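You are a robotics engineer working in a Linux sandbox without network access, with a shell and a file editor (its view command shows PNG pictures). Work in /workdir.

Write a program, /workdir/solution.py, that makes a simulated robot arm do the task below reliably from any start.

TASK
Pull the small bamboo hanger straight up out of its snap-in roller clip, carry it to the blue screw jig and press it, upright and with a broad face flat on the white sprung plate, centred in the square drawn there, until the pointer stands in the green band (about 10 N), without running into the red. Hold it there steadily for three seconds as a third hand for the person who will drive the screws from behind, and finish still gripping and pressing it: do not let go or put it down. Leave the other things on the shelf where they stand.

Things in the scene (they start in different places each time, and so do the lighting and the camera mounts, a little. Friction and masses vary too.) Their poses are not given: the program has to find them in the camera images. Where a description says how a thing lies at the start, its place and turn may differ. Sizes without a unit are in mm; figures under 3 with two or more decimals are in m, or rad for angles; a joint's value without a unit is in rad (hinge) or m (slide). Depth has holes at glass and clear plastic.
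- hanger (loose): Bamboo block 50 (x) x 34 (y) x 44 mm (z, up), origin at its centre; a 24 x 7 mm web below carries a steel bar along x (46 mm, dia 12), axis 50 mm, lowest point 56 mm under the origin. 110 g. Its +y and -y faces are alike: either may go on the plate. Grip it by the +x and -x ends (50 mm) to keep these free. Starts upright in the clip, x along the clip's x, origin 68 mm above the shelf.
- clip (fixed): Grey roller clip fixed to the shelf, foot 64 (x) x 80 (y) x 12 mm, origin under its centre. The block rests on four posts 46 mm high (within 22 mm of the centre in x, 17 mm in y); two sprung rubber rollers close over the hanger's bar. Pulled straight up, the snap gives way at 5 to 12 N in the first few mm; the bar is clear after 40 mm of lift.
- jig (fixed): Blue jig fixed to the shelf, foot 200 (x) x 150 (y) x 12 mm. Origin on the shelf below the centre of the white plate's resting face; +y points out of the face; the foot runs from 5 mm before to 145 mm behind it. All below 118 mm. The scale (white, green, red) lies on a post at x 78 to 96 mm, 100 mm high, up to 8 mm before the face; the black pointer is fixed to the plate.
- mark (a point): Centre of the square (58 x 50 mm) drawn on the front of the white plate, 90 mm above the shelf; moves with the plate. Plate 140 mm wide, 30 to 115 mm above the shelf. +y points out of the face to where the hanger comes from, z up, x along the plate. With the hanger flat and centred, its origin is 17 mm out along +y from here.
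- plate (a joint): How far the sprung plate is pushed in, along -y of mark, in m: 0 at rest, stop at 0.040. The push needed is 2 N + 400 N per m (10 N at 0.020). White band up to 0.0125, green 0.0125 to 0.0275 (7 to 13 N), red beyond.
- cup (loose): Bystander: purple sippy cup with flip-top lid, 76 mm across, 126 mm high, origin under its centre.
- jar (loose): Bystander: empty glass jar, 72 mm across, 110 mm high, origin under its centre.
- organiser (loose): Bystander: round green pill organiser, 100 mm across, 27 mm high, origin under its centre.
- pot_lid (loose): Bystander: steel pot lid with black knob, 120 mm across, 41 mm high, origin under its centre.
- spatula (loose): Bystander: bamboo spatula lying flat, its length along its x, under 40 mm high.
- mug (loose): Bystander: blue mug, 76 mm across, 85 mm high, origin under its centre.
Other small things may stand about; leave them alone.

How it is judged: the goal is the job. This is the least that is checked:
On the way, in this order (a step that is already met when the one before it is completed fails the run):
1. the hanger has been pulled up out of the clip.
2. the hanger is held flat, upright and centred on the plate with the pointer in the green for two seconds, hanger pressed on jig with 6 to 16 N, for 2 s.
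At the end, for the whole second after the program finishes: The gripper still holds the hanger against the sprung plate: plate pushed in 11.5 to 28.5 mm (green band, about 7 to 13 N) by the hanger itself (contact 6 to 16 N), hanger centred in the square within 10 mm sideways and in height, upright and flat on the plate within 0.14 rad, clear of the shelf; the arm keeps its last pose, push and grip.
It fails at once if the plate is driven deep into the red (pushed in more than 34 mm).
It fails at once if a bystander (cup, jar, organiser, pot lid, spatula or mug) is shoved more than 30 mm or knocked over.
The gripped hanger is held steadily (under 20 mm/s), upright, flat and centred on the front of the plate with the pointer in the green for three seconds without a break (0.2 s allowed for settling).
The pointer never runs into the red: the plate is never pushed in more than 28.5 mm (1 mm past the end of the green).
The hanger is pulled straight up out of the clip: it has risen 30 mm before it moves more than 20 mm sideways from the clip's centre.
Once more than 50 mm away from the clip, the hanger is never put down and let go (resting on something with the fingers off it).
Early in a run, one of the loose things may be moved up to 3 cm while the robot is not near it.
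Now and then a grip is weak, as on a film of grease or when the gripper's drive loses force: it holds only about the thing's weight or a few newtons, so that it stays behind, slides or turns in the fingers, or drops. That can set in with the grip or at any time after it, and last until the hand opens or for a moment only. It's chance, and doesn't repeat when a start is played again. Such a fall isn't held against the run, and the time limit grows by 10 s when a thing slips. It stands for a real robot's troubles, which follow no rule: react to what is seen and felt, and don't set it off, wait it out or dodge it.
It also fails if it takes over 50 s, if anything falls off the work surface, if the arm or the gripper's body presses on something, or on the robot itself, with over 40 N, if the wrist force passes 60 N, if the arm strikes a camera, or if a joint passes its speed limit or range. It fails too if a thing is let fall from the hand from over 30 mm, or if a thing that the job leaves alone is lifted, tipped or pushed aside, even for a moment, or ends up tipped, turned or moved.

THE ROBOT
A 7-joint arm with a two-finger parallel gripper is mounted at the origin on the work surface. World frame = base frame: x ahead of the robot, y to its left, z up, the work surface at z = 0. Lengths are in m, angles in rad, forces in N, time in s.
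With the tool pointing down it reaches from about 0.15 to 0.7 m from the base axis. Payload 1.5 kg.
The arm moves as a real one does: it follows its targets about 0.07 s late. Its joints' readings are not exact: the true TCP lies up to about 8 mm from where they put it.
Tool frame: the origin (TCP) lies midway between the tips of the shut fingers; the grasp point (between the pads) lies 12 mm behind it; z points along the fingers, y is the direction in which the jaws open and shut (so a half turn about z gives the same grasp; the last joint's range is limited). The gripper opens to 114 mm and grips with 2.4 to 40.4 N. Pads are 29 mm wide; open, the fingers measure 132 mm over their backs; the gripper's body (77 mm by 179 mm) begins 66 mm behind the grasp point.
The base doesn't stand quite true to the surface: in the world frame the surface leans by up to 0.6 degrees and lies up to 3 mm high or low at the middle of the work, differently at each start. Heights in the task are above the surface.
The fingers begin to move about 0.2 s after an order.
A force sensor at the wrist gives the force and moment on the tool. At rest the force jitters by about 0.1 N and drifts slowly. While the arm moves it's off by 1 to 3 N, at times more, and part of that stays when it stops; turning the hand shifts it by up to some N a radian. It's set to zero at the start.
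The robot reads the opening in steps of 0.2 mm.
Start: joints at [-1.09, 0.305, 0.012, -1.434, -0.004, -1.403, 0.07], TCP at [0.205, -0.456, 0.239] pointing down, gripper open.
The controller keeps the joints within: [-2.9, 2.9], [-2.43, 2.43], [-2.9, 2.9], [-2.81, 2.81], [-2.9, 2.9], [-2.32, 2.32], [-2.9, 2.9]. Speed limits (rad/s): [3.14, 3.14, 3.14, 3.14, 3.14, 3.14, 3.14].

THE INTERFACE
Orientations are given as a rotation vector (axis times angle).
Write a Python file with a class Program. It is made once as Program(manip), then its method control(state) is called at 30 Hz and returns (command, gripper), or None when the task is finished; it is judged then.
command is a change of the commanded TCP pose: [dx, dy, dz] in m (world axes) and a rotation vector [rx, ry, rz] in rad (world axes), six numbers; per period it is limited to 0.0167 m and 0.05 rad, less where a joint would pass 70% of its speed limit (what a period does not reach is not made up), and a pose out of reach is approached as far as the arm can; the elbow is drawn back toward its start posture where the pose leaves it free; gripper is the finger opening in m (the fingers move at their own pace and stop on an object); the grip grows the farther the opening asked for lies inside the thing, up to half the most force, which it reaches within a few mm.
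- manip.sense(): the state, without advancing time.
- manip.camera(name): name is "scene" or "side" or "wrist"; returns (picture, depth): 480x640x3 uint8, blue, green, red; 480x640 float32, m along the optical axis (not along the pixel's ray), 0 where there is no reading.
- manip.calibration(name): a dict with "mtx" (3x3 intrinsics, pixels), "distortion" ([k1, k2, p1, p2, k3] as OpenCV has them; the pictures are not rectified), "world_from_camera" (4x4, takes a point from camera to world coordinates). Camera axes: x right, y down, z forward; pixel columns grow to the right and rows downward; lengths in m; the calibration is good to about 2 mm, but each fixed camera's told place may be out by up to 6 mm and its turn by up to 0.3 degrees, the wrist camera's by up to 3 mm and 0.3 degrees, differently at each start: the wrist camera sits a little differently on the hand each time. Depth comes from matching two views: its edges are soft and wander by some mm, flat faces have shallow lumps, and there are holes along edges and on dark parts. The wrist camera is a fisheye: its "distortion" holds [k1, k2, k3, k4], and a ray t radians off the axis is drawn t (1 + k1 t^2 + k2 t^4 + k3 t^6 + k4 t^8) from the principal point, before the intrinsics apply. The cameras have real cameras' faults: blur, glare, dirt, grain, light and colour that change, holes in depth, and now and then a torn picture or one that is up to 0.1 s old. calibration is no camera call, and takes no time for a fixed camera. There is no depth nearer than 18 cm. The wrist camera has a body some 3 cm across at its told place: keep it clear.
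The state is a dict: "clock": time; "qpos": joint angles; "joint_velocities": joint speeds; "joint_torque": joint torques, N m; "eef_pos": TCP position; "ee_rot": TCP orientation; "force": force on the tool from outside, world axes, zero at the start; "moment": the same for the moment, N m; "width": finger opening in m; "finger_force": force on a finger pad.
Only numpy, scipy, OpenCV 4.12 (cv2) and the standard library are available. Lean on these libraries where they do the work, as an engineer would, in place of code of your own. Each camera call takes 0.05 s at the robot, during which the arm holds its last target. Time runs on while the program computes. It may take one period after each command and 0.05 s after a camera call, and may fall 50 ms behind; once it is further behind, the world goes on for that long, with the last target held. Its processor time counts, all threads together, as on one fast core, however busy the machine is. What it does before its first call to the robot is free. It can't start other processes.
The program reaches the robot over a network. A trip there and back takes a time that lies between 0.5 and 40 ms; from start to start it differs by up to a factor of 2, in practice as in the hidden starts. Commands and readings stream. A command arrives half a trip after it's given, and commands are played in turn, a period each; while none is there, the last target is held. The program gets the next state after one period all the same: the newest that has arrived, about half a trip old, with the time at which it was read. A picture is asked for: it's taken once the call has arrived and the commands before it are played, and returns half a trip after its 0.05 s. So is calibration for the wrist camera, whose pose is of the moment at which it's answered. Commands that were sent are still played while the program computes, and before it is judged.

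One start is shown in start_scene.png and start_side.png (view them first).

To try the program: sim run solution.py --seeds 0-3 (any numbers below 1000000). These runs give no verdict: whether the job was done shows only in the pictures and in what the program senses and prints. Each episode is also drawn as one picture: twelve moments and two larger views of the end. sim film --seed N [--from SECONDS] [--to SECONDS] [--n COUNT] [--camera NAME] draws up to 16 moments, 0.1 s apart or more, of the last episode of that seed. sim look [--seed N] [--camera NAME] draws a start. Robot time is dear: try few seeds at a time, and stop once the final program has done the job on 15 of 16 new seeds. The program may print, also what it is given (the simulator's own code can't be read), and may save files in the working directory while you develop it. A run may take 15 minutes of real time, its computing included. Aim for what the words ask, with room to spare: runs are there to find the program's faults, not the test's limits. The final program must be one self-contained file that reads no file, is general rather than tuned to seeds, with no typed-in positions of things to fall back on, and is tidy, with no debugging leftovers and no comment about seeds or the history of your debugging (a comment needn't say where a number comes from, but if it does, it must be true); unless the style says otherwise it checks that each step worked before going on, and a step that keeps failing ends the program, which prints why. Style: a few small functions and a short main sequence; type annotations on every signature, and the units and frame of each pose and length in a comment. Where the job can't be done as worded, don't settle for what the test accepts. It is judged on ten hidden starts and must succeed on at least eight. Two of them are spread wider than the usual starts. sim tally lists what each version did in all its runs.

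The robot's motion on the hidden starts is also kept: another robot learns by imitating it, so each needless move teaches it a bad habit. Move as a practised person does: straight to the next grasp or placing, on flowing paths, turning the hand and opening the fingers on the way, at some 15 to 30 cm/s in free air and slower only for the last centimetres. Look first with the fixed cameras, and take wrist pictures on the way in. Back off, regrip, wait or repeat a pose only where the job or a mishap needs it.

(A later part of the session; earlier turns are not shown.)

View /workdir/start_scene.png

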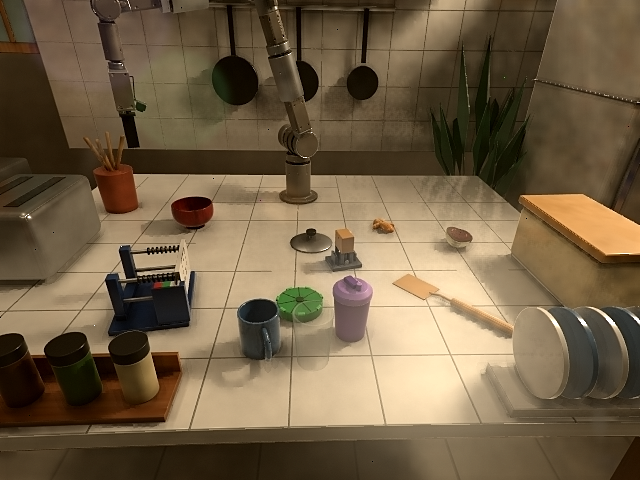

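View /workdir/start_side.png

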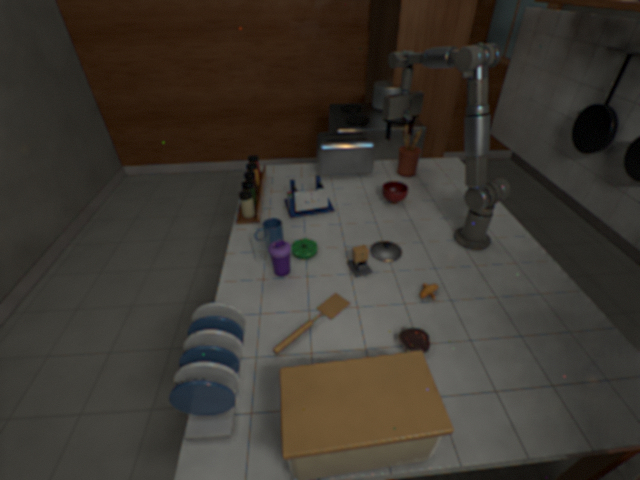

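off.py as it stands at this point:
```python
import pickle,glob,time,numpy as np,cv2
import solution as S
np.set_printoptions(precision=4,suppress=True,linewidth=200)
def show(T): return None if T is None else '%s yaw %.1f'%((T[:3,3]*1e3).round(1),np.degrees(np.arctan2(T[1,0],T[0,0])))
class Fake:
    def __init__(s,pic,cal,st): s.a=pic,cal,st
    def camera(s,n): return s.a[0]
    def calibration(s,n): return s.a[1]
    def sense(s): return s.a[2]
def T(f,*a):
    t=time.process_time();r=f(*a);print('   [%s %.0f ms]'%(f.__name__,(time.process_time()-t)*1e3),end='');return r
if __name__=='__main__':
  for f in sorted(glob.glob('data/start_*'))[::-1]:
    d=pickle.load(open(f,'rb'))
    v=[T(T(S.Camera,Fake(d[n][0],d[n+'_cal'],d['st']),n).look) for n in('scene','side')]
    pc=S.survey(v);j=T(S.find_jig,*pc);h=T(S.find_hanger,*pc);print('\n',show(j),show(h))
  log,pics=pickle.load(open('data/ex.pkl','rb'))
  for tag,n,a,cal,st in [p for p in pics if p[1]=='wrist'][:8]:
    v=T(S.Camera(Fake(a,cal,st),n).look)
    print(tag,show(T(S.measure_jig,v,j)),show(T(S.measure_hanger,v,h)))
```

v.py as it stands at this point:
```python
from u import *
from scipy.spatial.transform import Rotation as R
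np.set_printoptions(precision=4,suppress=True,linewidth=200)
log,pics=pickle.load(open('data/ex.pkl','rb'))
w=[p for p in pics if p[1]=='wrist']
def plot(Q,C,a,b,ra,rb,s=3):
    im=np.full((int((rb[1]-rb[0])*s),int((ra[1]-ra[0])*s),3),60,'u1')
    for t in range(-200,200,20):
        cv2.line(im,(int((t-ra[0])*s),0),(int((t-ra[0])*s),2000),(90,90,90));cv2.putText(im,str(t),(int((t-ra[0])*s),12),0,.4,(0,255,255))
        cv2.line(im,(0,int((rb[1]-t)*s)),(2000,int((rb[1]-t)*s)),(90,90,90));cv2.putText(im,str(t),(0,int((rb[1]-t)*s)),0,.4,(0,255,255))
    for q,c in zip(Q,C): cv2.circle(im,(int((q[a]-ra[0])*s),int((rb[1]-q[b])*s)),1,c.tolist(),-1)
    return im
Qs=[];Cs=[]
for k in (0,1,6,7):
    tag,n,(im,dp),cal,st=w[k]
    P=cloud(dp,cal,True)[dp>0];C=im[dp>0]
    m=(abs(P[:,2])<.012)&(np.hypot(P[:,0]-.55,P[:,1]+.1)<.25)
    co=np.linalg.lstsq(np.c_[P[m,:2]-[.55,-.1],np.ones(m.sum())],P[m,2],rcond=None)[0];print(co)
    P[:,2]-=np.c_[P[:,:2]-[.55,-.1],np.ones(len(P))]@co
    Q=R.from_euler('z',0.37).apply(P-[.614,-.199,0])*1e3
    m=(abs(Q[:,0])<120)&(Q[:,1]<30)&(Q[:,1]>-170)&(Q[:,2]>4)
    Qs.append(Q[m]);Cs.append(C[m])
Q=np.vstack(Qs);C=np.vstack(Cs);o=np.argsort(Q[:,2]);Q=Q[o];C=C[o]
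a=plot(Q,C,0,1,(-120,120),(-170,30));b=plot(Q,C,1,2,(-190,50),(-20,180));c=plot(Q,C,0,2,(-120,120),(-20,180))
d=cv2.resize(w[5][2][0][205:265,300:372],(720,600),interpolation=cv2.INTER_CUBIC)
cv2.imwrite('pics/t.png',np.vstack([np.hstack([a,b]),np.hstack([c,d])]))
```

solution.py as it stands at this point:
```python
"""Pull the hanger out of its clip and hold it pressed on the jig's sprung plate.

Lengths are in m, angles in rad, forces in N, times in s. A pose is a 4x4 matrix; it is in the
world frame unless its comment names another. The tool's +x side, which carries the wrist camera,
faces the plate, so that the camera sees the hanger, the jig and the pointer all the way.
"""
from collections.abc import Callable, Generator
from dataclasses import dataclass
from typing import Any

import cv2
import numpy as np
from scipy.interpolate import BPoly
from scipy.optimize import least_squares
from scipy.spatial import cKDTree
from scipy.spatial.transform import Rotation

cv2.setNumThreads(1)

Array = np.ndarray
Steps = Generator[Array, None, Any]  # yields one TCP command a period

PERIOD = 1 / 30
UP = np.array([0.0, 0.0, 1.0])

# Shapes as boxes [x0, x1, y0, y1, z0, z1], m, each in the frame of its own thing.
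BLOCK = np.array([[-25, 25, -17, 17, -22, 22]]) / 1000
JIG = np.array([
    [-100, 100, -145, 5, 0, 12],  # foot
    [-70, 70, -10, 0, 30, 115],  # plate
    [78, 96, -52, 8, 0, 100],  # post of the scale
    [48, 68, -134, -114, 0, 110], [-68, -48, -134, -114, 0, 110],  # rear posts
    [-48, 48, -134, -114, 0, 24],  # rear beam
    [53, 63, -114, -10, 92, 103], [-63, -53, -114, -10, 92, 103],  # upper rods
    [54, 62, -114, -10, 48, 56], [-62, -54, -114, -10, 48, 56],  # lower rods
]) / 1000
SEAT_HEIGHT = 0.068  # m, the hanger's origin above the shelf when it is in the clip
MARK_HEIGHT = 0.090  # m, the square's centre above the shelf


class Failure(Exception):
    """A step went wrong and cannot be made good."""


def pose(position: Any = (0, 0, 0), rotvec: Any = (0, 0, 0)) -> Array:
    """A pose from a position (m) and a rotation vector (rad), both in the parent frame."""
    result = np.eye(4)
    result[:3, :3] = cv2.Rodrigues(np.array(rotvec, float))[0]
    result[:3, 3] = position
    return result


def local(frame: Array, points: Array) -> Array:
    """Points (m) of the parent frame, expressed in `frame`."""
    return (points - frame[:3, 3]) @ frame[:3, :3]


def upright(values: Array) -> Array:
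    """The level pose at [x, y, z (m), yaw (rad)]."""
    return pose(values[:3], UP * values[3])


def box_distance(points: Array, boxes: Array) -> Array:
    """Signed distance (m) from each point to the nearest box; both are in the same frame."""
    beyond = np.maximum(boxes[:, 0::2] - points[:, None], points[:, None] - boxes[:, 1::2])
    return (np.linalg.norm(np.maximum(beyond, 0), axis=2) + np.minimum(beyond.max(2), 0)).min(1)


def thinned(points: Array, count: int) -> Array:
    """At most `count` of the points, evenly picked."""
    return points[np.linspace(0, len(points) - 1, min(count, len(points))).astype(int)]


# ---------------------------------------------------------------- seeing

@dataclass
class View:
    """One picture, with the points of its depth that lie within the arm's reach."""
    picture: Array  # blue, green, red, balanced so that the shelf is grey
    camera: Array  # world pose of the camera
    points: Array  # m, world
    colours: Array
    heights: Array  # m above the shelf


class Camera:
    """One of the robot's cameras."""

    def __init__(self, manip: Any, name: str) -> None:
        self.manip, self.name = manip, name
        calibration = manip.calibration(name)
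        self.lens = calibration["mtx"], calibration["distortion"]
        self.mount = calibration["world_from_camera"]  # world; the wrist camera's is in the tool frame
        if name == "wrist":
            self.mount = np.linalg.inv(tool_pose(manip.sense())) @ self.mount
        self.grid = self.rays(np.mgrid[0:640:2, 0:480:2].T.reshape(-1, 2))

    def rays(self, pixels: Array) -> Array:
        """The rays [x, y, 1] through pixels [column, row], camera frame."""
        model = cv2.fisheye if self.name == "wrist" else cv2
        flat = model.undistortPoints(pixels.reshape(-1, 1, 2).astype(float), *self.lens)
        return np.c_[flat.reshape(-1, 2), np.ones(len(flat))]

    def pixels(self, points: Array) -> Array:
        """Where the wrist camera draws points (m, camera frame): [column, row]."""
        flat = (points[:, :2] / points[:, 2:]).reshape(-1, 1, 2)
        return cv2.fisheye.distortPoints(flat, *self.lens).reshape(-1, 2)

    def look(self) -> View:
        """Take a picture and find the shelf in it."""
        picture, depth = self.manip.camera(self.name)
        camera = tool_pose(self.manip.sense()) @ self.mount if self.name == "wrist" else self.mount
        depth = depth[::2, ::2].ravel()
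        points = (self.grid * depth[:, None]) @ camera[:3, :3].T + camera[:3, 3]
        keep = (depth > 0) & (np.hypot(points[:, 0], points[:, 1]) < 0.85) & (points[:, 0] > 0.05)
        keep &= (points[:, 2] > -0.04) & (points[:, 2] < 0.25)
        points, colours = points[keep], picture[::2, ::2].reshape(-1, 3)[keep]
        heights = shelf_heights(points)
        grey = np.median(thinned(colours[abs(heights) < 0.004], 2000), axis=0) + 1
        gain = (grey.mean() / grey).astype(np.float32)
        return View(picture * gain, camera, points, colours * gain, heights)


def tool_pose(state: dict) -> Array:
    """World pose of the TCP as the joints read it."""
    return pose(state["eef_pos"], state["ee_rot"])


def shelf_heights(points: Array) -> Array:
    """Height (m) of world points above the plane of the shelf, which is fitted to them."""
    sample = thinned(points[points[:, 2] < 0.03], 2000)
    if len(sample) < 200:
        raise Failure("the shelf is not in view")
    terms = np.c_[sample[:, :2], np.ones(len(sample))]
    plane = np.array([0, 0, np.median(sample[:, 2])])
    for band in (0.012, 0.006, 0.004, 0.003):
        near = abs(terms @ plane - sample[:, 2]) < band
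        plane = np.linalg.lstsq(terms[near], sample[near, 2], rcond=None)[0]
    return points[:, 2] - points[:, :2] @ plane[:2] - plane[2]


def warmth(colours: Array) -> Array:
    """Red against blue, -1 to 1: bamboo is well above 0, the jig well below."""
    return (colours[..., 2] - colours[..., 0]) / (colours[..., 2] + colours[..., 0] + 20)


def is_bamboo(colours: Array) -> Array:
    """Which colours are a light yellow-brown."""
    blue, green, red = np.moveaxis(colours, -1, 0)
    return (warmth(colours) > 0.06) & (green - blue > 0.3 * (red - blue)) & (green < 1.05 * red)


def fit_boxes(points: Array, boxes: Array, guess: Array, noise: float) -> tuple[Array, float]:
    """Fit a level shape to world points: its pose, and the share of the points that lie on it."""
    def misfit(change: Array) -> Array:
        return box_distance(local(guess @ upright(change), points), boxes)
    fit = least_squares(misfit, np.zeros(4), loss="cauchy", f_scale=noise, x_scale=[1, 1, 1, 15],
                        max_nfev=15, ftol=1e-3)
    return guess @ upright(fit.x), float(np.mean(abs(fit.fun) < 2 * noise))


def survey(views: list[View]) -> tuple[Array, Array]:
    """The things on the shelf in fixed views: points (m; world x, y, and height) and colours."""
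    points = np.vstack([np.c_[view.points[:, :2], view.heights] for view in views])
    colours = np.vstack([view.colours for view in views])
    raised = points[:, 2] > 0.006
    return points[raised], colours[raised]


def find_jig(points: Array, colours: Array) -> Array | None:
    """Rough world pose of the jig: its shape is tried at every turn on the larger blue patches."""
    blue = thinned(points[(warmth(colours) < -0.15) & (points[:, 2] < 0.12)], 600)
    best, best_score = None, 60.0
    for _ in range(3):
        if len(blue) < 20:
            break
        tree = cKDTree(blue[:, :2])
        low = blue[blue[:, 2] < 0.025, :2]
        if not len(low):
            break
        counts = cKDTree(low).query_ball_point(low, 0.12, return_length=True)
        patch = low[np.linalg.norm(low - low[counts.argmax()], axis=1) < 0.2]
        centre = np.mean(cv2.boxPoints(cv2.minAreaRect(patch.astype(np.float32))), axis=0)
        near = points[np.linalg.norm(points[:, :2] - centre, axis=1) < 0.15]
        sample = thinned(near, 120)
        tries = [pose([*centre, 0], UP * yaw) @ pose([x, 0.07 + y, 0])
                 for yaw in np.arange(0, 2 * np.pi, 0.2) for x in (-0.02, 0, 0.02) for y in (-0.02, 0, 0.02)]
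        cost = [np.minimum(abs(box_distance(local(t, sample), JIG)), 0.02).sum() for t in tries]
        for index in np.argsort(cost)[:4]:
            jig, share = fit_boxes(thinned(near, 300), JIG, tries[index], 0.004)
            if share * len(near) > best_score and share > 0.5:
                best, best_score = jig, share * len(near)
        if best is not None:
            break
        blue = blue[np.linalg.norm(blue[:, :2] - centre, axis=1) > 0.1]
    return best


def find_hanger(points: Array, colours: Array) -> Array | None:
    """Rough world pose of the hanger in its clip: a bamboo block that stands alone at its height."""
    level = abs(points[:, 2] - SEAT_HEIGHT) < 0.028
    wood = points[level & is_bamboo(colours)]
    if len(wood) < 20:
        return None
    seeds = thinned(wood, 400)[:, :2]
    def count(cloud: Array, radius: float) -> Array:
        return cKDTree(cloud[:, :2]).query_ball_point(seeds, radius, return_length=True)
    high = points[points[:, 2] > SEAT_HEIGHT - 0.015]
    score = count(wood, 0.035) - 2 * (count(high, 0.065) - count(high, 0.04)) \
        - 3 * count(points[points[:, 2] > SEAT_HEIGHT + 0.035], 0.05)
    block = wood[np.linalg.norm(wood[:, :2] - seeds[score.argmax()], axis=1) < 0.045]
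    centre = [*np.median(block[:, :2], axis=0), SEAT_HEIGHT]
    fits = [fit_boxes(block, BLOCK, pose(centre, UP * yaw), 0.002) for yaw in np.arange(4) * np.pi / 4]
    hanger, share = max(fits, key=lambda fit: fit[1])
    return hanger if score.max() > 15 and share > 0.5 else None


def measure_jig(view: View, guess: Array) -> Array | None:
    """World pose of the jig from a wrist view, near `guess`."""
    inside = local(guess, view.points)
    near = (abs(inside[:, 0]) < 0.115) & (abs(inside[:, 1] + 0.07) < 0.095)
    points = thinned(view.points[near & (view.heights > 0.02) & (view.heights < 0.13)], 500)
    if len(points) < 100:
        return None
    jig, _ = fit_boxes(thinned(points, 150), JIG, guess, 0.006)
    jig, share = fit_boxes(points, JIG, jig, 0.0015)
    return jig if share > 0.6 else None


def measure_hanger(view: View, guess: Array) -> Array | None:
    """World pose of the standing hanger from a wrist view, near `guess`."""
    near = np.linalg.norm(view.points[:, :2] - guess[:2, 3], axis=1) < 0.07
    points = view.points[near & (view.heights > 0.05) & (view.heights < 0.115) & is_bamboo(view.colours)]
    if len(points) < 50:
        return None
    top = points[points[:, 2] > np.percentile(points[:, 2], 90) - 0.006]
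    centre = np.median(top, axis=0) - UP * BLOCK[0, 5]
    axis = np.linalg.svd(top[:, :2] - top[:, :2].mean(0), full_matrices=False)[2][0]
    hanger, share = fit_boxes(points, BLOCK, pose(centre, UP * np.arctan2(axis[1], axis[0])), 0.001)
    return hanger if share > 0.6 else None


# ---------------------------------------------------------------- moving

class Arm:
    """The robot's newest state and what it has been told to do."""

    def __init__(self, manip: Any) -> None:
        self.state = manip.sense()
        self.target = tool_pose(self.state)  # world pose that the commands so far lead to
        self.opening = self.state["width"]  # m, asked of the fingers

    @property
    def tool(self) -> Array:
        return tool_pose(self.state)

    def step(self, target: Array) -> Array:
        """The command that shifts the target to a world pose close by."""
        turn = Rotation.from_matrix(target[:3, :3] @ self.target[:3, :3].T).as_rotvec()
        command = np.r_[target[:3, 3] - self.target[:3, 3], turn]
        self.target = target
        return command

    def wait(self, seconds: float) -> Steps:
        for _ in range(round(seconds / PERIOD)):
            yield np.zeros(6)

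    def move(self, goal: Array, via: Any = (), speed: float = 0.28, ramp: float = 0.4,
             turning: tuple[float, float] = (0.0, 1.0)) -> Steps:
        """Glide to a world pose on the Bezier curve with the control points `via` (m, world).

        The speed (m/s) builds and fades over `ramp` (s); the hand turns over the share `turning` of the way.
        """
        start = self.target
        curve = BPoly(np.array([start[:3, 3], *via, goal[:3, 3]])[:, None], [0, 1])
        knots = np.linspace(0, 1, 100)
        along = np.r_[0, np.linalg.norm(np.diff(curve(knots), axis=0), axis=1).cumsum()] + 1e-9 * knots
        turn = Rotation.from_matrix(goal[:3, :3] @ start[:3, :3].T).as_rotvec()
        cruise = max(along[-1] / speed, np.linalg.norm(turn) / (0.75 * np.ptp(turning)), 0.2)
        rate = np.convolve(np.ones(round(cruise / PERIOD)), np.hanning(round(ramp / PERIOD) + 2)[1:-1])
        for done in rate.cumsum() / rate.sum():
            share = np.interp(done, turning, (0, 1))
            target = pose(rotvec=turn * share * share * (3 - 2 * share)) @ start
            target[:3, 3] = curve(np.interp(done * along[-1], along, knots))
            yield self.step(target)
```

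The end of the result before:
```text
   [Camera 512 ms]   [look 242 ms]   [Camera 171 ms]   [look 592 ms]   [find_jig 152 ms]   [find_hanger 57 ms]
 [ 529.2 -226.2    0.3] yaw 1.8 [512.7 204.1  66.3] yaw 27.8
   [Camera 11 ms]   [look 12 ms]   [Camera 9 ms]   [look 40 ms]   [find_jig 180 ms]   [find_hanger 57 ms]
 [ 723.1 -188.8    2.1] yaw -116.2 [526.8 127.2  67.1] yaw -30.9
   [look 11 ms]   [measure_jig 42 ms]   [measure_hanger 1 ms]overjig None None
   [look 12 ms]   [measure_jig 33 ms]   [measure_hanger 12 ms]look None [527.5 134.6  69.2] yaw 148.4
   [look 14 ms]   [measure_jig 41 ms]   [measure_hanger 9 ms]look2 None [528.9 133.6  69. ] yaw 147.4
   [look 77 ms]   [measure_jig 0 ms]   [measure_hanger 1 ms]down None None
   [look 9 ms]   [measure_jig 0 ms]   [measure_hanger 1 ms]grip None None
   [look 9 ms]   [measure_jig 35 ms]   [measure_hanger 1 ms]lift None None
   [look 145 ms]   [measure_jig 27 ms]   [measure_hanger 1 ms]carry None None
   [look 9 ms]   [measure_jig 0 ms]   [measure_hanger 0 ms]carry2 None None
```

```bash
cd /workdir; python3 - <<'E'
s=open('solution.py').read()
a=s.index('def find_jig');b=s.index('def find_hanger')
s=s[:a]+'''def find_jig(points: Array, colours: Array) -> Array | None:
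    """Rough world pose of the jig: its shape is tried at every turn around the widest low blue patch."""
    foot = thinned(points[(warmth(colours) < -0.15) & (points[:, 2] < 0.025), :2], 400)
    if len(foot) < 20:
        return None
    counts = cKDTree(foot).query_ball_point(foot, 0.11, return_length=True)
    centre = foot[np.linalg.norm(foot - foot[counts.argmax()], axis=1) < 0.15].mean(0)
    near = points[(np.linalg.norm(points[:, :2] - centre, axis=1) < 0.2) & (points[:, 2] < 0.125)]
    sample = thinned(near, 200)
    shifts = np.mgrid[-0.09:0.091:0.015, -0.02:0.161:0.015, 0:1].reshape(3, -1).T
    tries = []
    for yaw in np.arange(0, 2 * np.pi, 0.17):
        turned = upright(np.r_[centre, 0, yaw])
        cells = np.rint((local(turned, sample) - shifts[:, None] - JIG_CORNER) / JIG_CELL).astype(int)
        scores = JIG_NEARNESS.take(np.ravel_multi_index(cells.T, JIG_NEARNESS.shape, mode="clip")).sum(0)
        tries.append((scores.max(), turned @ pose(shifts[scores.argmax()])))
    tries.sort(key=lambda entry: -entry[0])
    jig, share = max((fit_boxes(thinned(near, 300), JIG, guess, 0.003) for _, guess in tries[:3]),
                     key=lambda fit: fit[1])
    return jig if share > 0.3 else None


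'''+s[b:]
s=s.replace('''def thinned(''','''# How near each cell of a grid in the jig's frame lies to the jig's surface: 1 on it, 0 from 15 mm off.
JIG_CELL, JIG_CORNER = 0.005, np.array([-0.12, -0.165, 0.0])  # m
JIG_NEARNESS = np.maximum(0, 1 - abs(box_distance(
    np.indices((49, 40, 28)).reshape(3, -1).T * JIG_CELL + JIG_CORNER, JIG)) / 0.015).reshape(49, 40, 28)


def thinned(''')
open('solution.py','w').write(s)
E
OMP_NUM_THREADS=1 python3 off.py
```

```text
   [Camera 12 ms]   [look 13 ms]   [Camera 13 ms]   [look 41 ms]   [find_jig 113 ms]   [find_hanger 55 ms]
 [ 529.5 -225.4    0. ] yaw 1.6 [512.7 204.1  66.3] yaw 27.8
   [Camera 9 ms]   [look 11 ms]   [Camera 9 ms]   [look 123 ms]   [find_jig 110 ms]   [find_hanger 54 ms]
 [ 616.3 -203.1    0.5] yaw -23.0 [526.8 127.2  67.1] yaw -30.9
   [look 10 ms]   [measure_jig 30 ms]   [measure_hanger 1 ms]overjig [ 615.3 -201.6   -1.9] yaw -21.5 None
   [look 10 ms]   [measure_jig 38 ms]   [measure_hanger 12 ms]look [ 619.9 -194.2   -2.9] yaw -21.9 [527.5 134.6  69.2] yaw 148.4
   [look 9 ms]   [measure_jig 24 ms]   [measure_hanger 10 ms]look2 [ 623.8 -185.3   -4.3] yaw -21.9 [528.9 133.6  69. ] yaw 147.4
   [look 10 ms]   [measure_jig 0 ms]   [measure_hanger 1 ms]down None None
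   [look 9 ms]   [measure_jig 0 ms]   [measure_hanger 1 ms]grip None None
   [look 10 ms]   [measure_jig 27 ms]   [measure_hanger 1 ms]lift [ 623.8 -185.3   -2.7] yaw -22.1 None
   [look 9 ms]   [measure_jig 32 ms]   [measure_hanger 0 ms]carry [ 624.2 -186.    -1.6] yaw -21.8 None
   [look 9 ms]   [measure_jig 39 ms]   [measure_hanger 0 ms]carry2 [ 601.7 -208.1   10.3] yaw -10.1 None
```

```bash
cd /workdir; python3 - <<'E'
s=open('solution.py').read()
a=s.index('def fit_boxes');b=s.index('def survey')
s=s[:a]+'''def facing(boxes: Array, eye: Array) -> Array:
    """The faces of the boxes that look toward `eye` (m, same frame), as boxes of no thickness."""
    faces = []
    for side in range(6):
        face = boxes[(eye[side // 2] - boxes[:, side]) * (1 if side % 2 else -1) > 0]
        face[:, side ^ 1] = face[:, side]
        faces.append(face)
    return np.vstack(faces)


def fit_boxes(points: Array, boxes: Array, guess: Array, noise: float) -> tuple[Array, float]:
    """Fit a level shape to world points good to `noise` (m): its pose, and the share of points on it."""
    def misfit(change: Array, inside: Array, nearest: Array) -> Array:
        return box_distance(local(upright(change), inside), nearest)

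    for scale in (3 * noise, 1.5 * noise, noise):
        inside = local(guess, points)
        nearest = boxes[abs(box_distance(inside[:, None], boxes)).argmin(1)]
        fit = least_squares(misfit, np.zeros(4), loss="cauchy", f_scale=scale, x_scale=[1, 1, 1, 15],
                            max_nfev=8, ftol=3e-3, args=(inside, nearest))
        guess = guess @ upright(fit.x)
    return guess, float(np.mean(abs(fit.fun) < 2 * noise))


'''+s[b:]
a=s.index('def box_distance');b=s.index('# How near')
s=s[:a]+'''def box_distance(points: Array, boxes: Array) -> Array:
    """Signed distances (m) of points from boxes in the same frame; the two broadcast."""
    beyond = np.maximum(boxes[:, 0::2] - points, points - boxes[:, 1::2])
    return np.linalg.norm(np.maximum(beyond, 0), axis=-1) + np.minimum(beyond.max(-1), 0)


'''+s[b:]
s=s.replace('''.reshape(3, -1).T * JIG_CELL + JIG_CORNER, JIG)) / 0.015)''','''.reshape(3, -1).T[:, None] * JIG_CELL + JIG_CORNER, JIG).min(1)) / 0.015)''')
s=s.replace('''    jig, _ = fit_boxes(thinned(points, 150), JIG, guess, 0.006)
    jig, share = fit_boxes(points, JIG, jig, 0.0015)
''','''    faces = facing(JIG, local(guess, view.camera[:3, 3]))
    jig, _ = fit_boxes(thinned(points, 150), faces, guess, 0.004)
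    jig, share = fit_boxes(points, faces, jig, 0.0015)
''').replace("(view.heights > 0.02) & (view.heights < 0.13)], 500)","(view.heights > 0.007) & (view.heights < 0.13)], 500)")
open('solution.py','w').write(s)
E
OMP_NUM_THREADS=1 python3 off.py
```

```text
   [Camera 16 ms]   [look 10 ms]   [Camera 8 ms]   [look 10 ms]   [find_jig 79 ms]   [find_hanger 43 ms]
 [ 529.7 -225.9    0.3] yaw 1.5 [512.7 204.1  66.4] yaw 27.8
   [Camera 7 ms]   [look 9 ms]   [Camera 7 ms]   [look 76 ms]   [find_jig 73 ms]   [find_hanger 70 ms]
 [ 616.4 -203.1    0.6] yaw -23.1 [526.8 127.2  67.1] yaw -30.9
   [look 11 ms]   [measure_jig 48 ms]   [measure_hanger 1 ms]overjig [ 618.8 -193.4   -2.3] yaw -21.7 None
   [look 11 ms]   [measure_jig 32 ms]   [measure_hanger 12 ms]look [ 620.  -194.2   -2.3] yaw -21.9 [527.5 134.6  69.2] yaw 148.4
   [look 11 ms]   [measure_jig 48 ms]   [measure_hanger 16 ms]look2 [ 619.9 -194.5   -2.5] yaw -22.0 [524.6 136.4  69. ] yaw 147.2
   [look 11 ms]   [measure_jig 0 ms]   [measure_hanger 1 ms]down None None
   [look 10 ms]   [measure_jig 0 ms]   [measure_hanger 1 ms]grip None None
   [look 14 ms]   [measure_jig 53 ms]   [measure_hanger 1 ms]lift [ 619.7 -194.5   -2.5] yaw -22.0 None
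   [look 10 ms]   [measure_jig 48 ms]   [measure_hanger 1 ms]carry [ 620.3 -195.1   -2.6] yaw -22.0 None
   [look 10 ms]   [measure_jig 35 ms]   [measure_hanger 0 ms]carry2 [ 620.3 -194.1   -2.6] yaw -21.7 None
```

```bash
cd /workdir; python3 - <<'E'
s=open('solution.py').read()
a=s.index('def measure_hanger');b=s.index('# ---------------------------------------------------------------- moving')
s=s[:a]+'''def outline(wrist: Camera, view: View, guess: Array) -> Array | None:
    """Rays (camera frame) around the bamboo patch that a wrist view shows at the world pose `guess`."""
    corners = wrist.pixels(local(view.camera, CORNERS @ guess[:3, :3].T + guess[:3, 3]))
    low = np.maximum(corners.min(0) - 25, 0).astype(int)
    high = (corners.max(0) + 25).astype(int)
    crop = cv2.GaussianBlur(view.picture[low[1]:high[1], low[0]:high[0]], (0, 0), 0.7)
    yellow = cv2.resize(crop[..., 1:].min(2) - crop[..., 0], None, fx=ZOOM, fy=ZOOM)
    expected = np.zeros(yellow.shape, np.uint8)
    cv2.fillConvexPoly(expected, cv2.convexHull(((corners - low) * ZOOM).astype(np.int32)), 1)
    level = np.percentile(yellow[expected > 0], 85)
    if level < 12:
        return None
    level = np.median(yellow[(expected > 0) & (yellow > 0.4 * level)])
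    mask = cv2.morphologyEx((yellow > 0.5 * level).astype(np.uint8), cv2.MORPH_OPEN, np.ones((9, 9)))
    count, labels = cv2.connectedComponents(mask)
    if count < 2:
        return None
    patch = labels == 1 + np.bincount(labels[expected > 0], minlength=count)[1:].argmax()
    contour = cv2.findContours(patch.astype(np.uint8), cv2.RETR_EXTERNAL, cv2.CHAIN_APPROX_NONE)[0][0]
    return wrist.rays((thinned(contour[:, 0], 120) + 0.5) / ZOOM - 0.5 + low)


def outline_misfit(rays: Array, camera: Array, hanger: Array) -> Array:
    """How far (m, at the block's distance) each ray passes outside the block's silhouette."""
    corners = local(camera, CORNERS @ hanger[:3, :3].T + hanger[:3, 3])
    flat = corners[:, :2] / corners[:, 2:]
    hull = flat[cv2.convexHull(flat.astype(np.float32), returnPoints=False)[:, 0]]
    edges = np.roll(hull, -1, axis=0) - hull
    outward = np.c_[edges[:, 1], -edges[:, 0]] / np.linalg.norm(edges, axis=1)[:, None]
    return (rays[:, :2] @ outward.T - (hull * outward).sum(1)).max(1) * corners[:, 2].mean()


def measure_hanger(wrist: Camera, view: View, guess: Array) -> Array | None:
    """World pose of the standing hanger from a wrist view: height by depth, the rest by its outline."""
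    near = np.linalg.norm(view.points[:, :2] - guess[:2, 3], axis=1) < 0.07
    points = view.points[near & (view.heights > 0.05) & (view.heights < 0.125) & is_bamboo(view.colours)]
    if len(points) < 50:
        return None
    top = points[points[:, 2] > np.percentile(points[:, 2], 90) - 0.005]
    axis = np.linalg.svd(top[:, :2] - top[:, :2].mean(0), full_matrices=False)[2][0]
    rough = pose(np.median(top, axis=0) - UP * BLOCK[0, 5], UP * np.arctan2(axis[1], axis[0]))
    rays = outline(wrist, view, rough)
    if rays is None:
        return None

    def placed(change: Array) -> Array:
        return rough @ upright(np.insert(change, 2, 0))
    fit = least_squares(lambda change: outline_misfit(rays, view.camera, placed(change)), np.zeros(3),
                        loss="cauchy", f_scale=0.001, x_scale=[1, 1, 30], max_nfev=15, ftol=1e-3)
    return placed(fit.x) if np.median(abs(fit.fun)) < 0.002 else None


def measure_grip(wrist: Camera, view: View, guess: Array) -> tuple[Array, float] | None:
    """Pose of the hanger in the tool frame, from its outline between the fingers, near `guess` (tool frame)."""
    rays = outline(wrist, view, view.camera @ np.linalg.inv(wrist.mount) @ guess)
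    if rays is None:
        return None

    def placed(change: Array) -> Array:
        return guess @ pose(change[:3], (change[3], 0, change[4]))
    def misfit(change: Array) -> Array:
        return outline_misfit(rays, wrist.mount, placed(change))
    fit = least_squares(misfit, np.zeros(5), loss="cauchy", f_scale=0.001, x_scale=[1, 1, 1, 30, 30], max_nfev=20, ftol=1e-3)
    return placed(fit.x), fit.x, np.median(abs(fit.fun))


'''+s[b:]
s=s.replace('''JIG = np''','''CORNERS = np.stack(np.meshgrid(*BLOCK.reshape(3, 2)), axis=-1).reshape(-1, 3)
JIG = np''',1).replace('''UP = np''','''ZOOM = 3  # outlines are traced on a picture enlarged this much
UP = np''',1)
open('solution.py','w').write(s)
E
cat > off2.py <<'E'
from off import *
log,pics=pickle.load(open('data/ex.pkl','rb'))
w=[p for p in pics if p[1]=='wrist'];h=S.upright(np.array([.526,.127,.067,-.5]));tiles=[]
def draw(c,v,H,G):
    im=np.clip(v.picture,0,255).astype('u1');px=c.pixels(S.local(v.camera,S.CORNERS@H[:3,:3].T+H[:3,3]));o=(px.mean(0)-40).astype(int)
    t=cv2.resize(im[o[1]:o[1]+80,o[0]:o[0]+80],None,fx=6,fy=6,interpolation=cv2.INTER_CUBIC)
    f=lambda p:tuple(((p-o+.5)*6).astype(int).tolist())
    r=S.outline(c,v,G)
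    if r is not None:
      for p in c.pixels(r): cv2.circle(t,f(p),1,(255,0,0),-1)
    for i in range(8):
        for b in(1,2,4):
            if not i&b: cv2.line(t,f(px[i]),f(px[i|b]),(0,0,255),1)
    return t
if __name__=='__main__':
  for k,(tag,n,a,cal,st) in enumerate(w[:9]):
    c=S.Camera(Fake(a,cal,st),n);v=c.look()
    if k in(1,2):
        h=T(S.measure_hanger,c,v,h);print(show(h));tiles.append(draw(c,v,h,h))
        if h[0,0]<0:h=h@S.pose(rotvec=(0,0,np.pi))
    if k==3: g=np.linalg.inv(S.tool_pose(st))@h; print(g)
    if k>=3:
        r=T(S.measure_grip,c,v,g);print(tag,r[1:],r[0][:3,3]);tiles.append(draw(c,v,S.tool_pose(st)@r[0],S.tool_pose(st)@g))
  cv2.imwrite('pics/t.png',np.vstack([np.hstack(tiles[:4]),np.hstack(tiles[4:])]))
E
OMP_NUM_THREADS=1 python3 off2.py
```

View /workdir/pics/t.png

```text
   [measure_hanger 21 ms]None
Traceback (most recent call last):
  File "/workdir/off2.py", line 19, in <module>
    h=T(S.measure_hanger,c,v,h);print(show(h));tiles.append(draw(c,v,h,h))
                                                            ~~~~^^^^^^^^^
  File "/workdir/off2.py", line 5, in draw
    im=np.clip(v.picture,0,255).astype('u1');px=c.pixels(S.local(v.camera,S.CORNERS@H[:3,:3].T+H[:3,3]));o=(px.mean(0)-40).astype(int)
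                                                                                    ~^^^^^^^
TypeError: 'NoneType' object is not subscriptable
```

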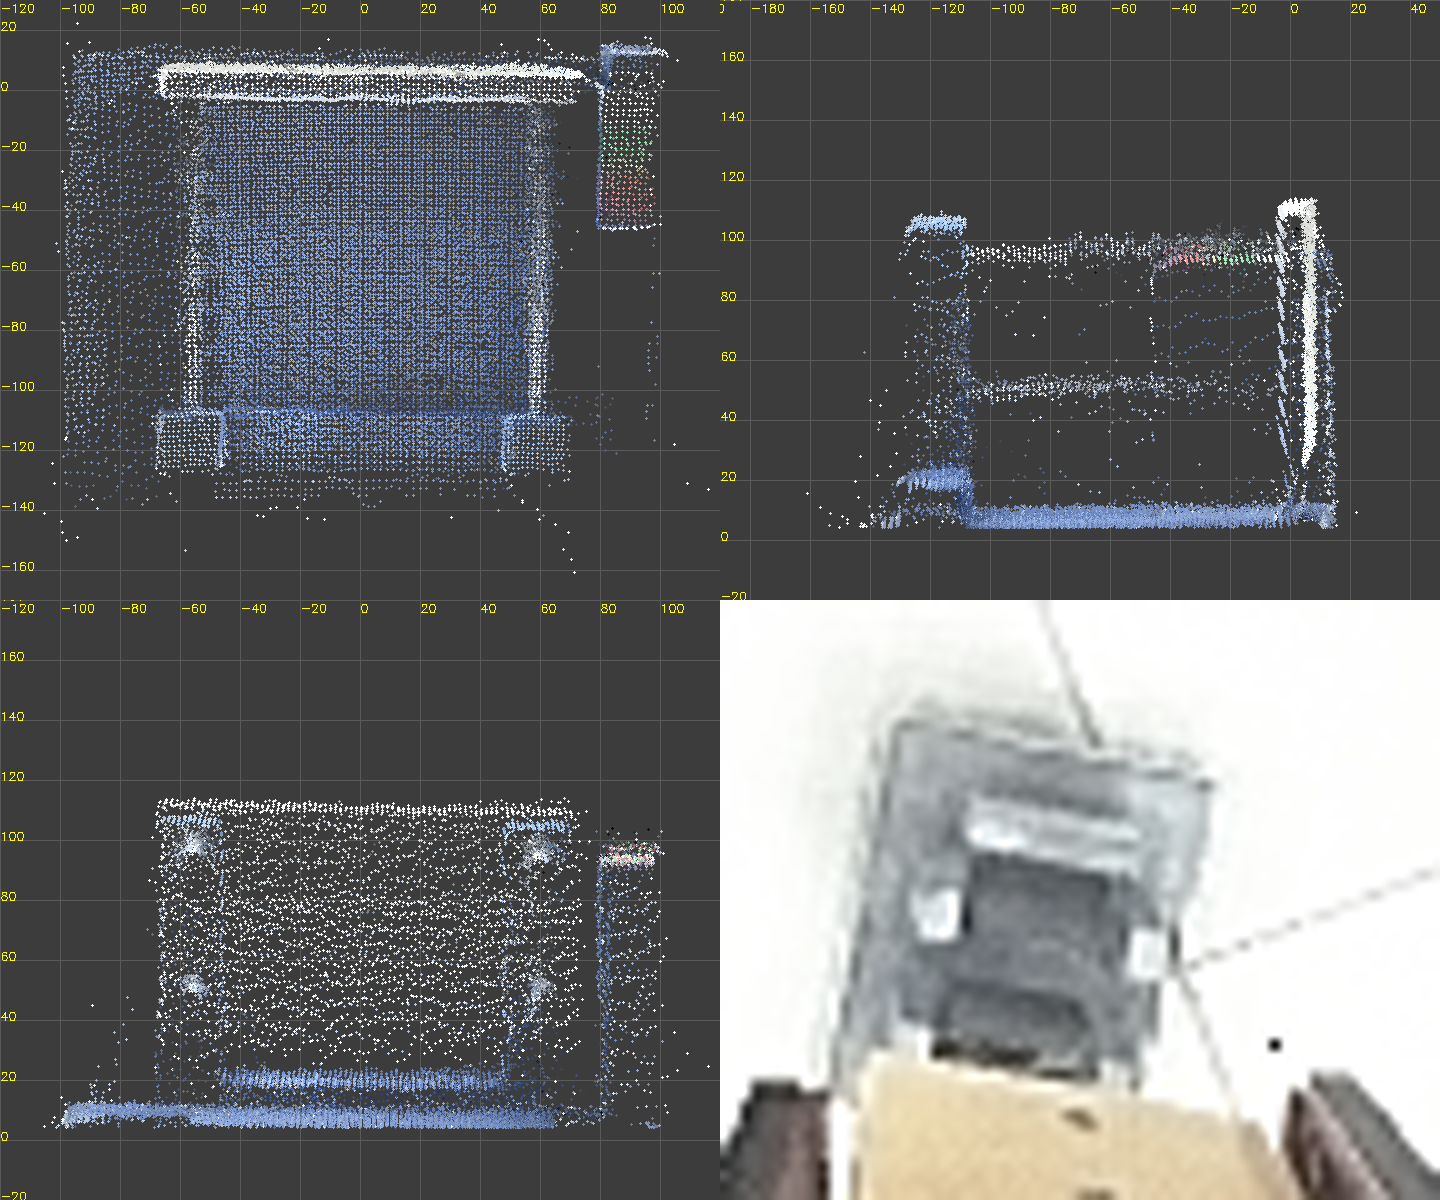

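```bash
cd /workdir; python3 - <<'E'
s=open('solution.py').read()
s=s.replace('loss="cauchy", f_scale=0.001, x_scale=[1, 1, 30]','loss="soft_l1", f_scale=0.0007, x_scale=[0.004, 0.004, 0.1]')
s=s.replace('loss="cauchy", f_scale=0.001, x_scale=[1, 1, 1, 30, 30]','loss="soft_l1", f_scale=0.0007, x_scale=[0.004, 0.004, 0.004, 0.1, 0.1]')
s=s.replace('x_scale=[1, 1, 1, 15]','x_scale=[0.005, 0.005, 0.005, 0.08]')
open('solution.py','w').write(s)
E
OMP_NUM_THREADS=1 python3 off2.py
```

```text
   [measure_hanger 14 ms][525.6 135.7  69.2] yaw 154.1
   [measure_hanger 13 ms][526.4 135.5  69. ] yaw 153.3
[[ 0.0911 -0.9958  0.0016 -0.0083]
 [-0.9958 -0.0911  0.0043  0.002 ]
 [-0.0041 -0.0019 -1.     -0.0128]
 [ 0.      0.      0.      1.    ]]
   [measure_grip 12 ms]down (array([-0.0018,  0.0057, -0.0099,  0.0111, -0.0948]), np.float64(0.0003733698117715044)) [-0.0142  0.0032 -0.0029]
   [measure_grip 16 ms]grip (array([ 0.0013,  0.0052, -0.0071,  0.0415, -0.0861]), np.float64(0.00028886476962541494)) [-0.0134  0.0002 -0.0058]
   [measure_grip 11 ms]lift (array([ 0.0014,  0.0047, -0.0068,  0.0283, -0.0999]), np.float64(0.0003386716841348524)) [-0.0129  0.0002 -0.006 ]
   [measure_grip 12 ms]carry (array([ 0.0009,  0.0062, -0.0079, -0.0102, -0.1047]), np.float64(0.0003714326847721932)) [-0.0145  0.0005 -0.0049]
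   [measure_grip 16 ms]carry2 (array([ 0.001 ,  0.0064, -0.0073,  0.0071, -0.0869]), np.float64(0.0003999747526641775)) [-0.0146  0.0004 -0.0056]
   [measure_grip 11 ms]near (array([ 0.0002,  0.0099, -0.0121,  0.1121, -0.1393]), np.float64(0.0005059524428304939)) [-0.0182  0.0008 -0.0008]
```

View /workdir/pics/t.png

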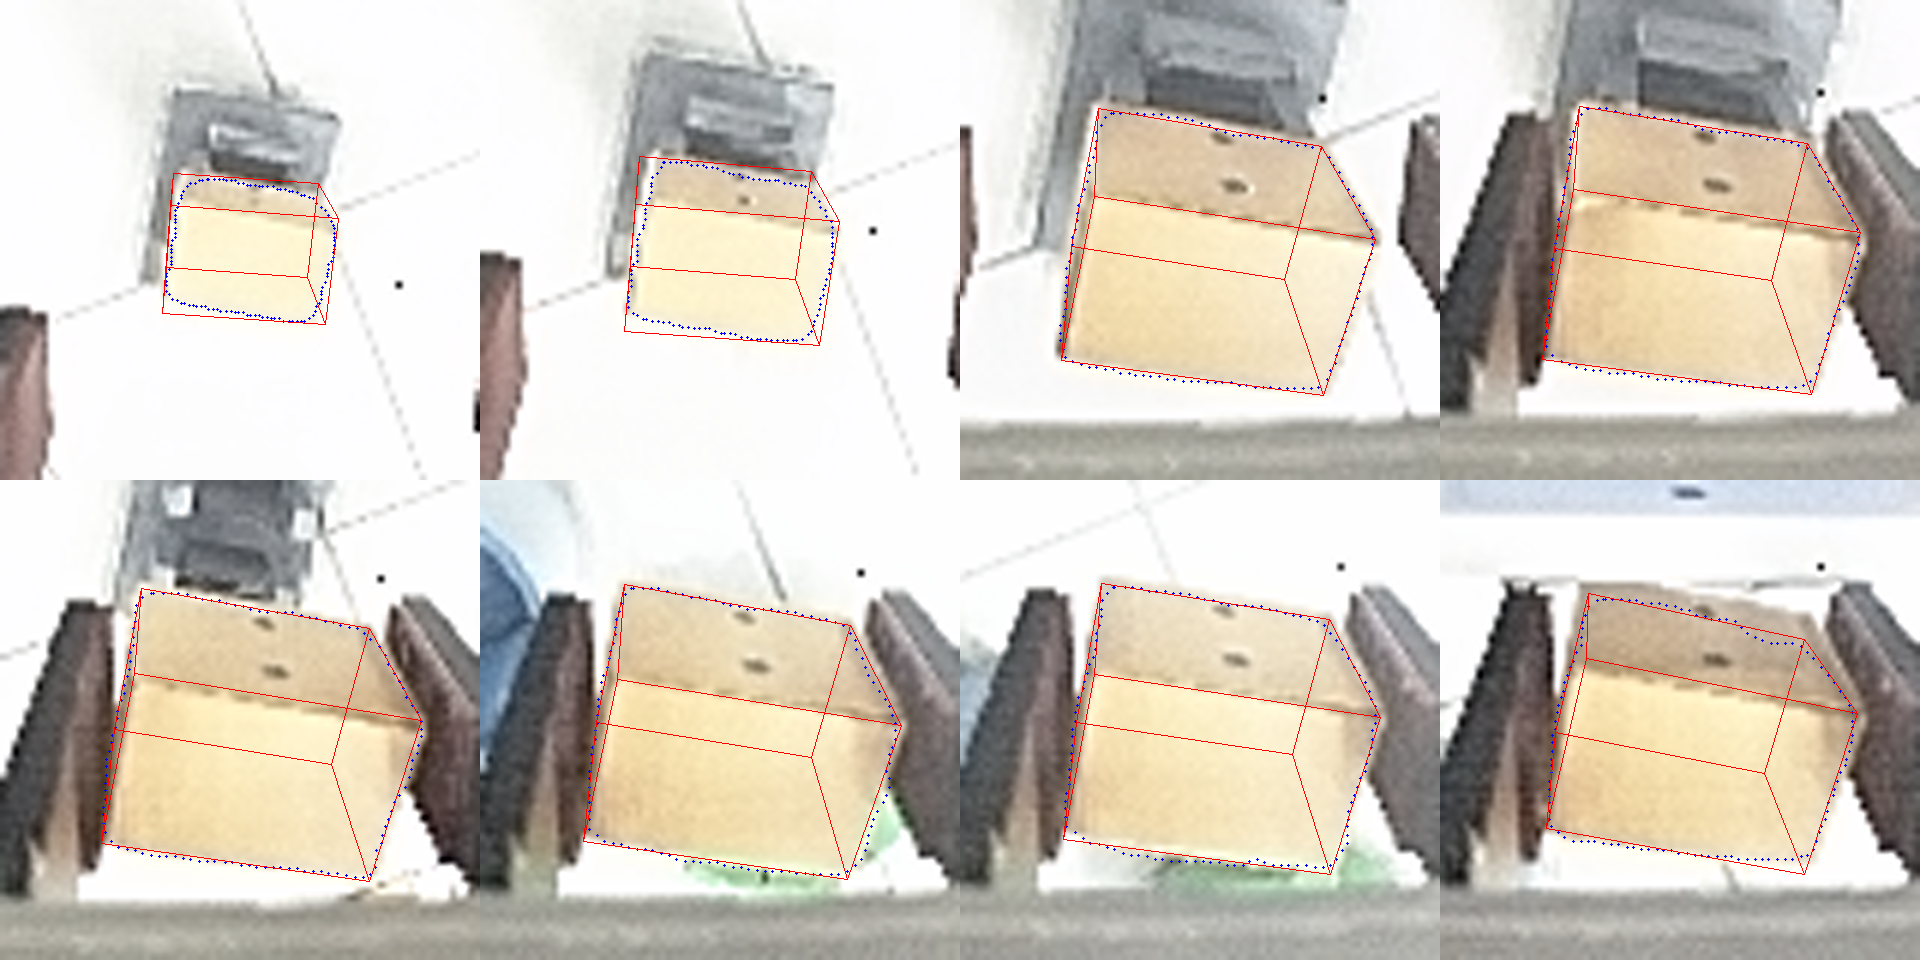

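```bash
cd /workdir; python3 - <<'E'
s=open('solution.py').read()
a=s.index('def outline(');b=s.index('# ---------------------------------------------------------------- moving')
s=s[:a]+'''def block_edges(eye: Array) -> tuple[Array, Array, Array]:
    """Points (m) on the block's edges that `eye` sees, the edges' directions, and which are on the outline.

    All are in the hanger's frame.
    """
    half = BLOCK[0, 1::2]
    points, directions, outer = [], [], []
    for along in range(3):
        across = [axis for axis in range(3) if axis != along]
        for signs in ((1, 1), (1, -1), (-1, 1), (-1, -1)):
            lit = np.sum(eye[across] * signs > half[across] + 0.002)
            for share in np.linspace(-0.75, 0.75, 9 if along == 0 else 6) if lit else ():
                points.append(np.insert(np.array(signs, float), along, share) * half)
                directions.append(np.eye(3)[along])
                outer.append(lit == 1)
    return np.array(points), np.array(directions), np.array(outer)


def fit_edges(wrist: Camera, picture: Array, guess: Array, doubt: Array) -> tuple[Array, float]:
    """Fit the block's edges to a wrist picture: its pose, and the share of edge points that were met.

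    Poses are in the camera frame. `doubt` is the guess's spread along (m) and about (rad) the hanger's axes.
    """
    def drawn(change: Array, points: Array) -> Array:
        block = guess @ pose(*(change * doubt).reshape(2, 3))
        return wrist.pixels(points @ block[:3, :3].T + block[:3, 3])

    def misfit(change: Array, points: Array, normals: Array, found: Array) -> Array:
        return np.r_[((drawn(change, points) - found) * normals).sum(1), 0.5 * change]

    change = np.zeros(6)
    for reach in (5, 3, 2):  # pixels
        points, directions, outer = block_edges(local(guess @ pose(*(change * doubt).reshape(2, 3)), np.zeros(3)))
        pixels = drawn(change, points)
        tangents = drawn(change, points + 0.001 * directions) - pixels
        tangents /= np.linalg.norm(tangents, axis=1)[:, None]
        normals = tangents[:, ::-1] * (1, -1)
        normals *= np.sign(((pixels - pixels.mean(0)) * normals).sum(1))[:, None]
        offsets = np.arange(-reach - 2, reach + 2.1, 0.25)
        grid = pixels[:, None] + offsets[:, None] * normals[:, None]
        profiles = sum(cv2.remap(picture, (grid + shift * tangents[:, None]).astype(np.float32), None,
                                 cv2.INTER_CUBIC) for shift in (-1, 0, 1)) / 3
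        yellow = profiles[..., 1:].min(2) - profiles[..., 0]
        strength = np.linalg.norm(profiles[:, 11:-5] - profiles[:, 5:-11], axis=2)
        strength *= np.where(outer[:, None], np.maximum(yellow[:, :-16] - yellow[:, 16:], 0),
                             np.maximum(np.minimum(yellow[:, :-16], yellow[:, 16:]), 0)) ** 0.5
        seen = strength.max(1) > 0.15 * np.median(strength.max(1)) + 20
        found = pixels + offsets[8:-8][strength.argmax(1), None] * normals
        fit = least_squares(misfit, change, loss="soft_l1", f_scale=0.4, max_nfev=6, ftol=3e-3,
                            args=(points[seen], normals[seen], found[seen]))
        change = fit.x
    return guess @ pose(*(change * doubt).reshape(2, 3)), np.sum(abs(fit.fun[:-6]) < 0.8) / len(points)


def measure_hanger(wrist: Camera, view: View, guess: Array) -> Array | None:
    """World pose of the standing hanger from a wrist view near `guess`: by depth, then by its edges."""
    near = np.linalg.norm(view.points[:, :2] - guess[:2, 3], axis=1) < 0.07
    points = view.points[near & (view.heights > 0.05) & (view.heights < 0.125) & is_bamboo(view.colours)]
    if len(points) < 50:
        return None
    top = points[points[:, 2] > np.percentile(points[:, 2], 90) - 0.005]
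    axis = np.linalg.svd(top[:, :2] - top[:, :2].mean(0), full_matrices=False)[2][0]
    rough = pose(np.median(top, axis=0) - UP * BLOCK[0, 5], UP * np.arctan2(axis[1], axis[0]))
    hanger, share = fit_edges(wrist, view.picture, np.linalg.inv(view.camera) @ rough,
                              np.array([0.004, 0.004, 1e-5, 1e-4, 1e-4, 0.15]))
    print(share)
    return view.camera @ hanger if share > 0.5 else None


def measure_grip(wrist: Camera, view: View, guess: Array) -> tuple[Array, float] | None:
    """Pose of the hanger in the tool frame, from its outline between the fingers, near `guess` (tool frame)."""
    hanger, share = fit_edges(wrist, view.picture, np.linalg.inv(wrist.mount) @ guess,
                              np.array([0.003, 0.005, 0.005, 0.1, 0.005, 0.05]))
    return wrist.mount @ hanger, share


'''+s[b:]
s=s.replace("ZOOM = 3  # outlines are traced on a picture enlarged this much\n","")
open('solution.py','w').write(s)
s=open('off2.py').read()
s=s.replace("r=S.outline(c,v,G)","r=None").replace("print(tag,r[1:],r[0][:3,3])","print(tag,r[1:],r[0][:3,3],S.Rotation.from_matrix((np.linalg.inv(g)@r[0])[:3,:3]).as_rotvec())")
open('off2.py','w').write(s)
E
OMP_NUM_THREADS=1 python3 off2.py
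```

View /workdir/pics/t.png

```text
0.8095238095238095
   [measure_hanger 21 ms][526.2 136.   69.2] yaw 147.3
0.7301587301587301
   [measure_hanger 15 ms][526.  136.3  69. ] yaw 145.5
[[ 0.2255 -0.9742  0.0016 -0.0089]
 [-0.9742 -0.2255  0.0043  0.0027]
 [-0.0038 -0.0025 -1.     -0.0128]
 [ 0.      0.      0.      1.    ]]
   [measure_grip 15 ms]down (np.float64(0.873015873015873),) [-0.0118  0.0034 -0.006 ] [-0.0246 -0.0021  0.0342]
   [measure_grip 17 ms]grip (np.float64(0.7777777777777778),) [-0.0118  0.0007 -0.0076] [-0.028  -0.0021  0.0697]
   [measure_grip 17 ms]lift (np.float64(0.746031746031746),) [-0.0111  0.0003 -0.0084] [-0.0411 -0.0134  0.0687]
   [measure_grip 19 ms]carry (np.float64(0.6984126984126984),) [-0.0115  0.0008 -0.0095] [-0.024   0.0013  0.063 ]
   [measure_grip 15 ms]carry2 (np.float64(0.7619047619047619),) [-0.012   0.0008 -0.0085] [-0.0169  0.0014  0.0656]
   [measure_grip 21 ms]near (np.float64(0.8095238095238095),) [-0.0129  0.001  -0.0059] [-0.0246 -0.0021  0.0557]
```

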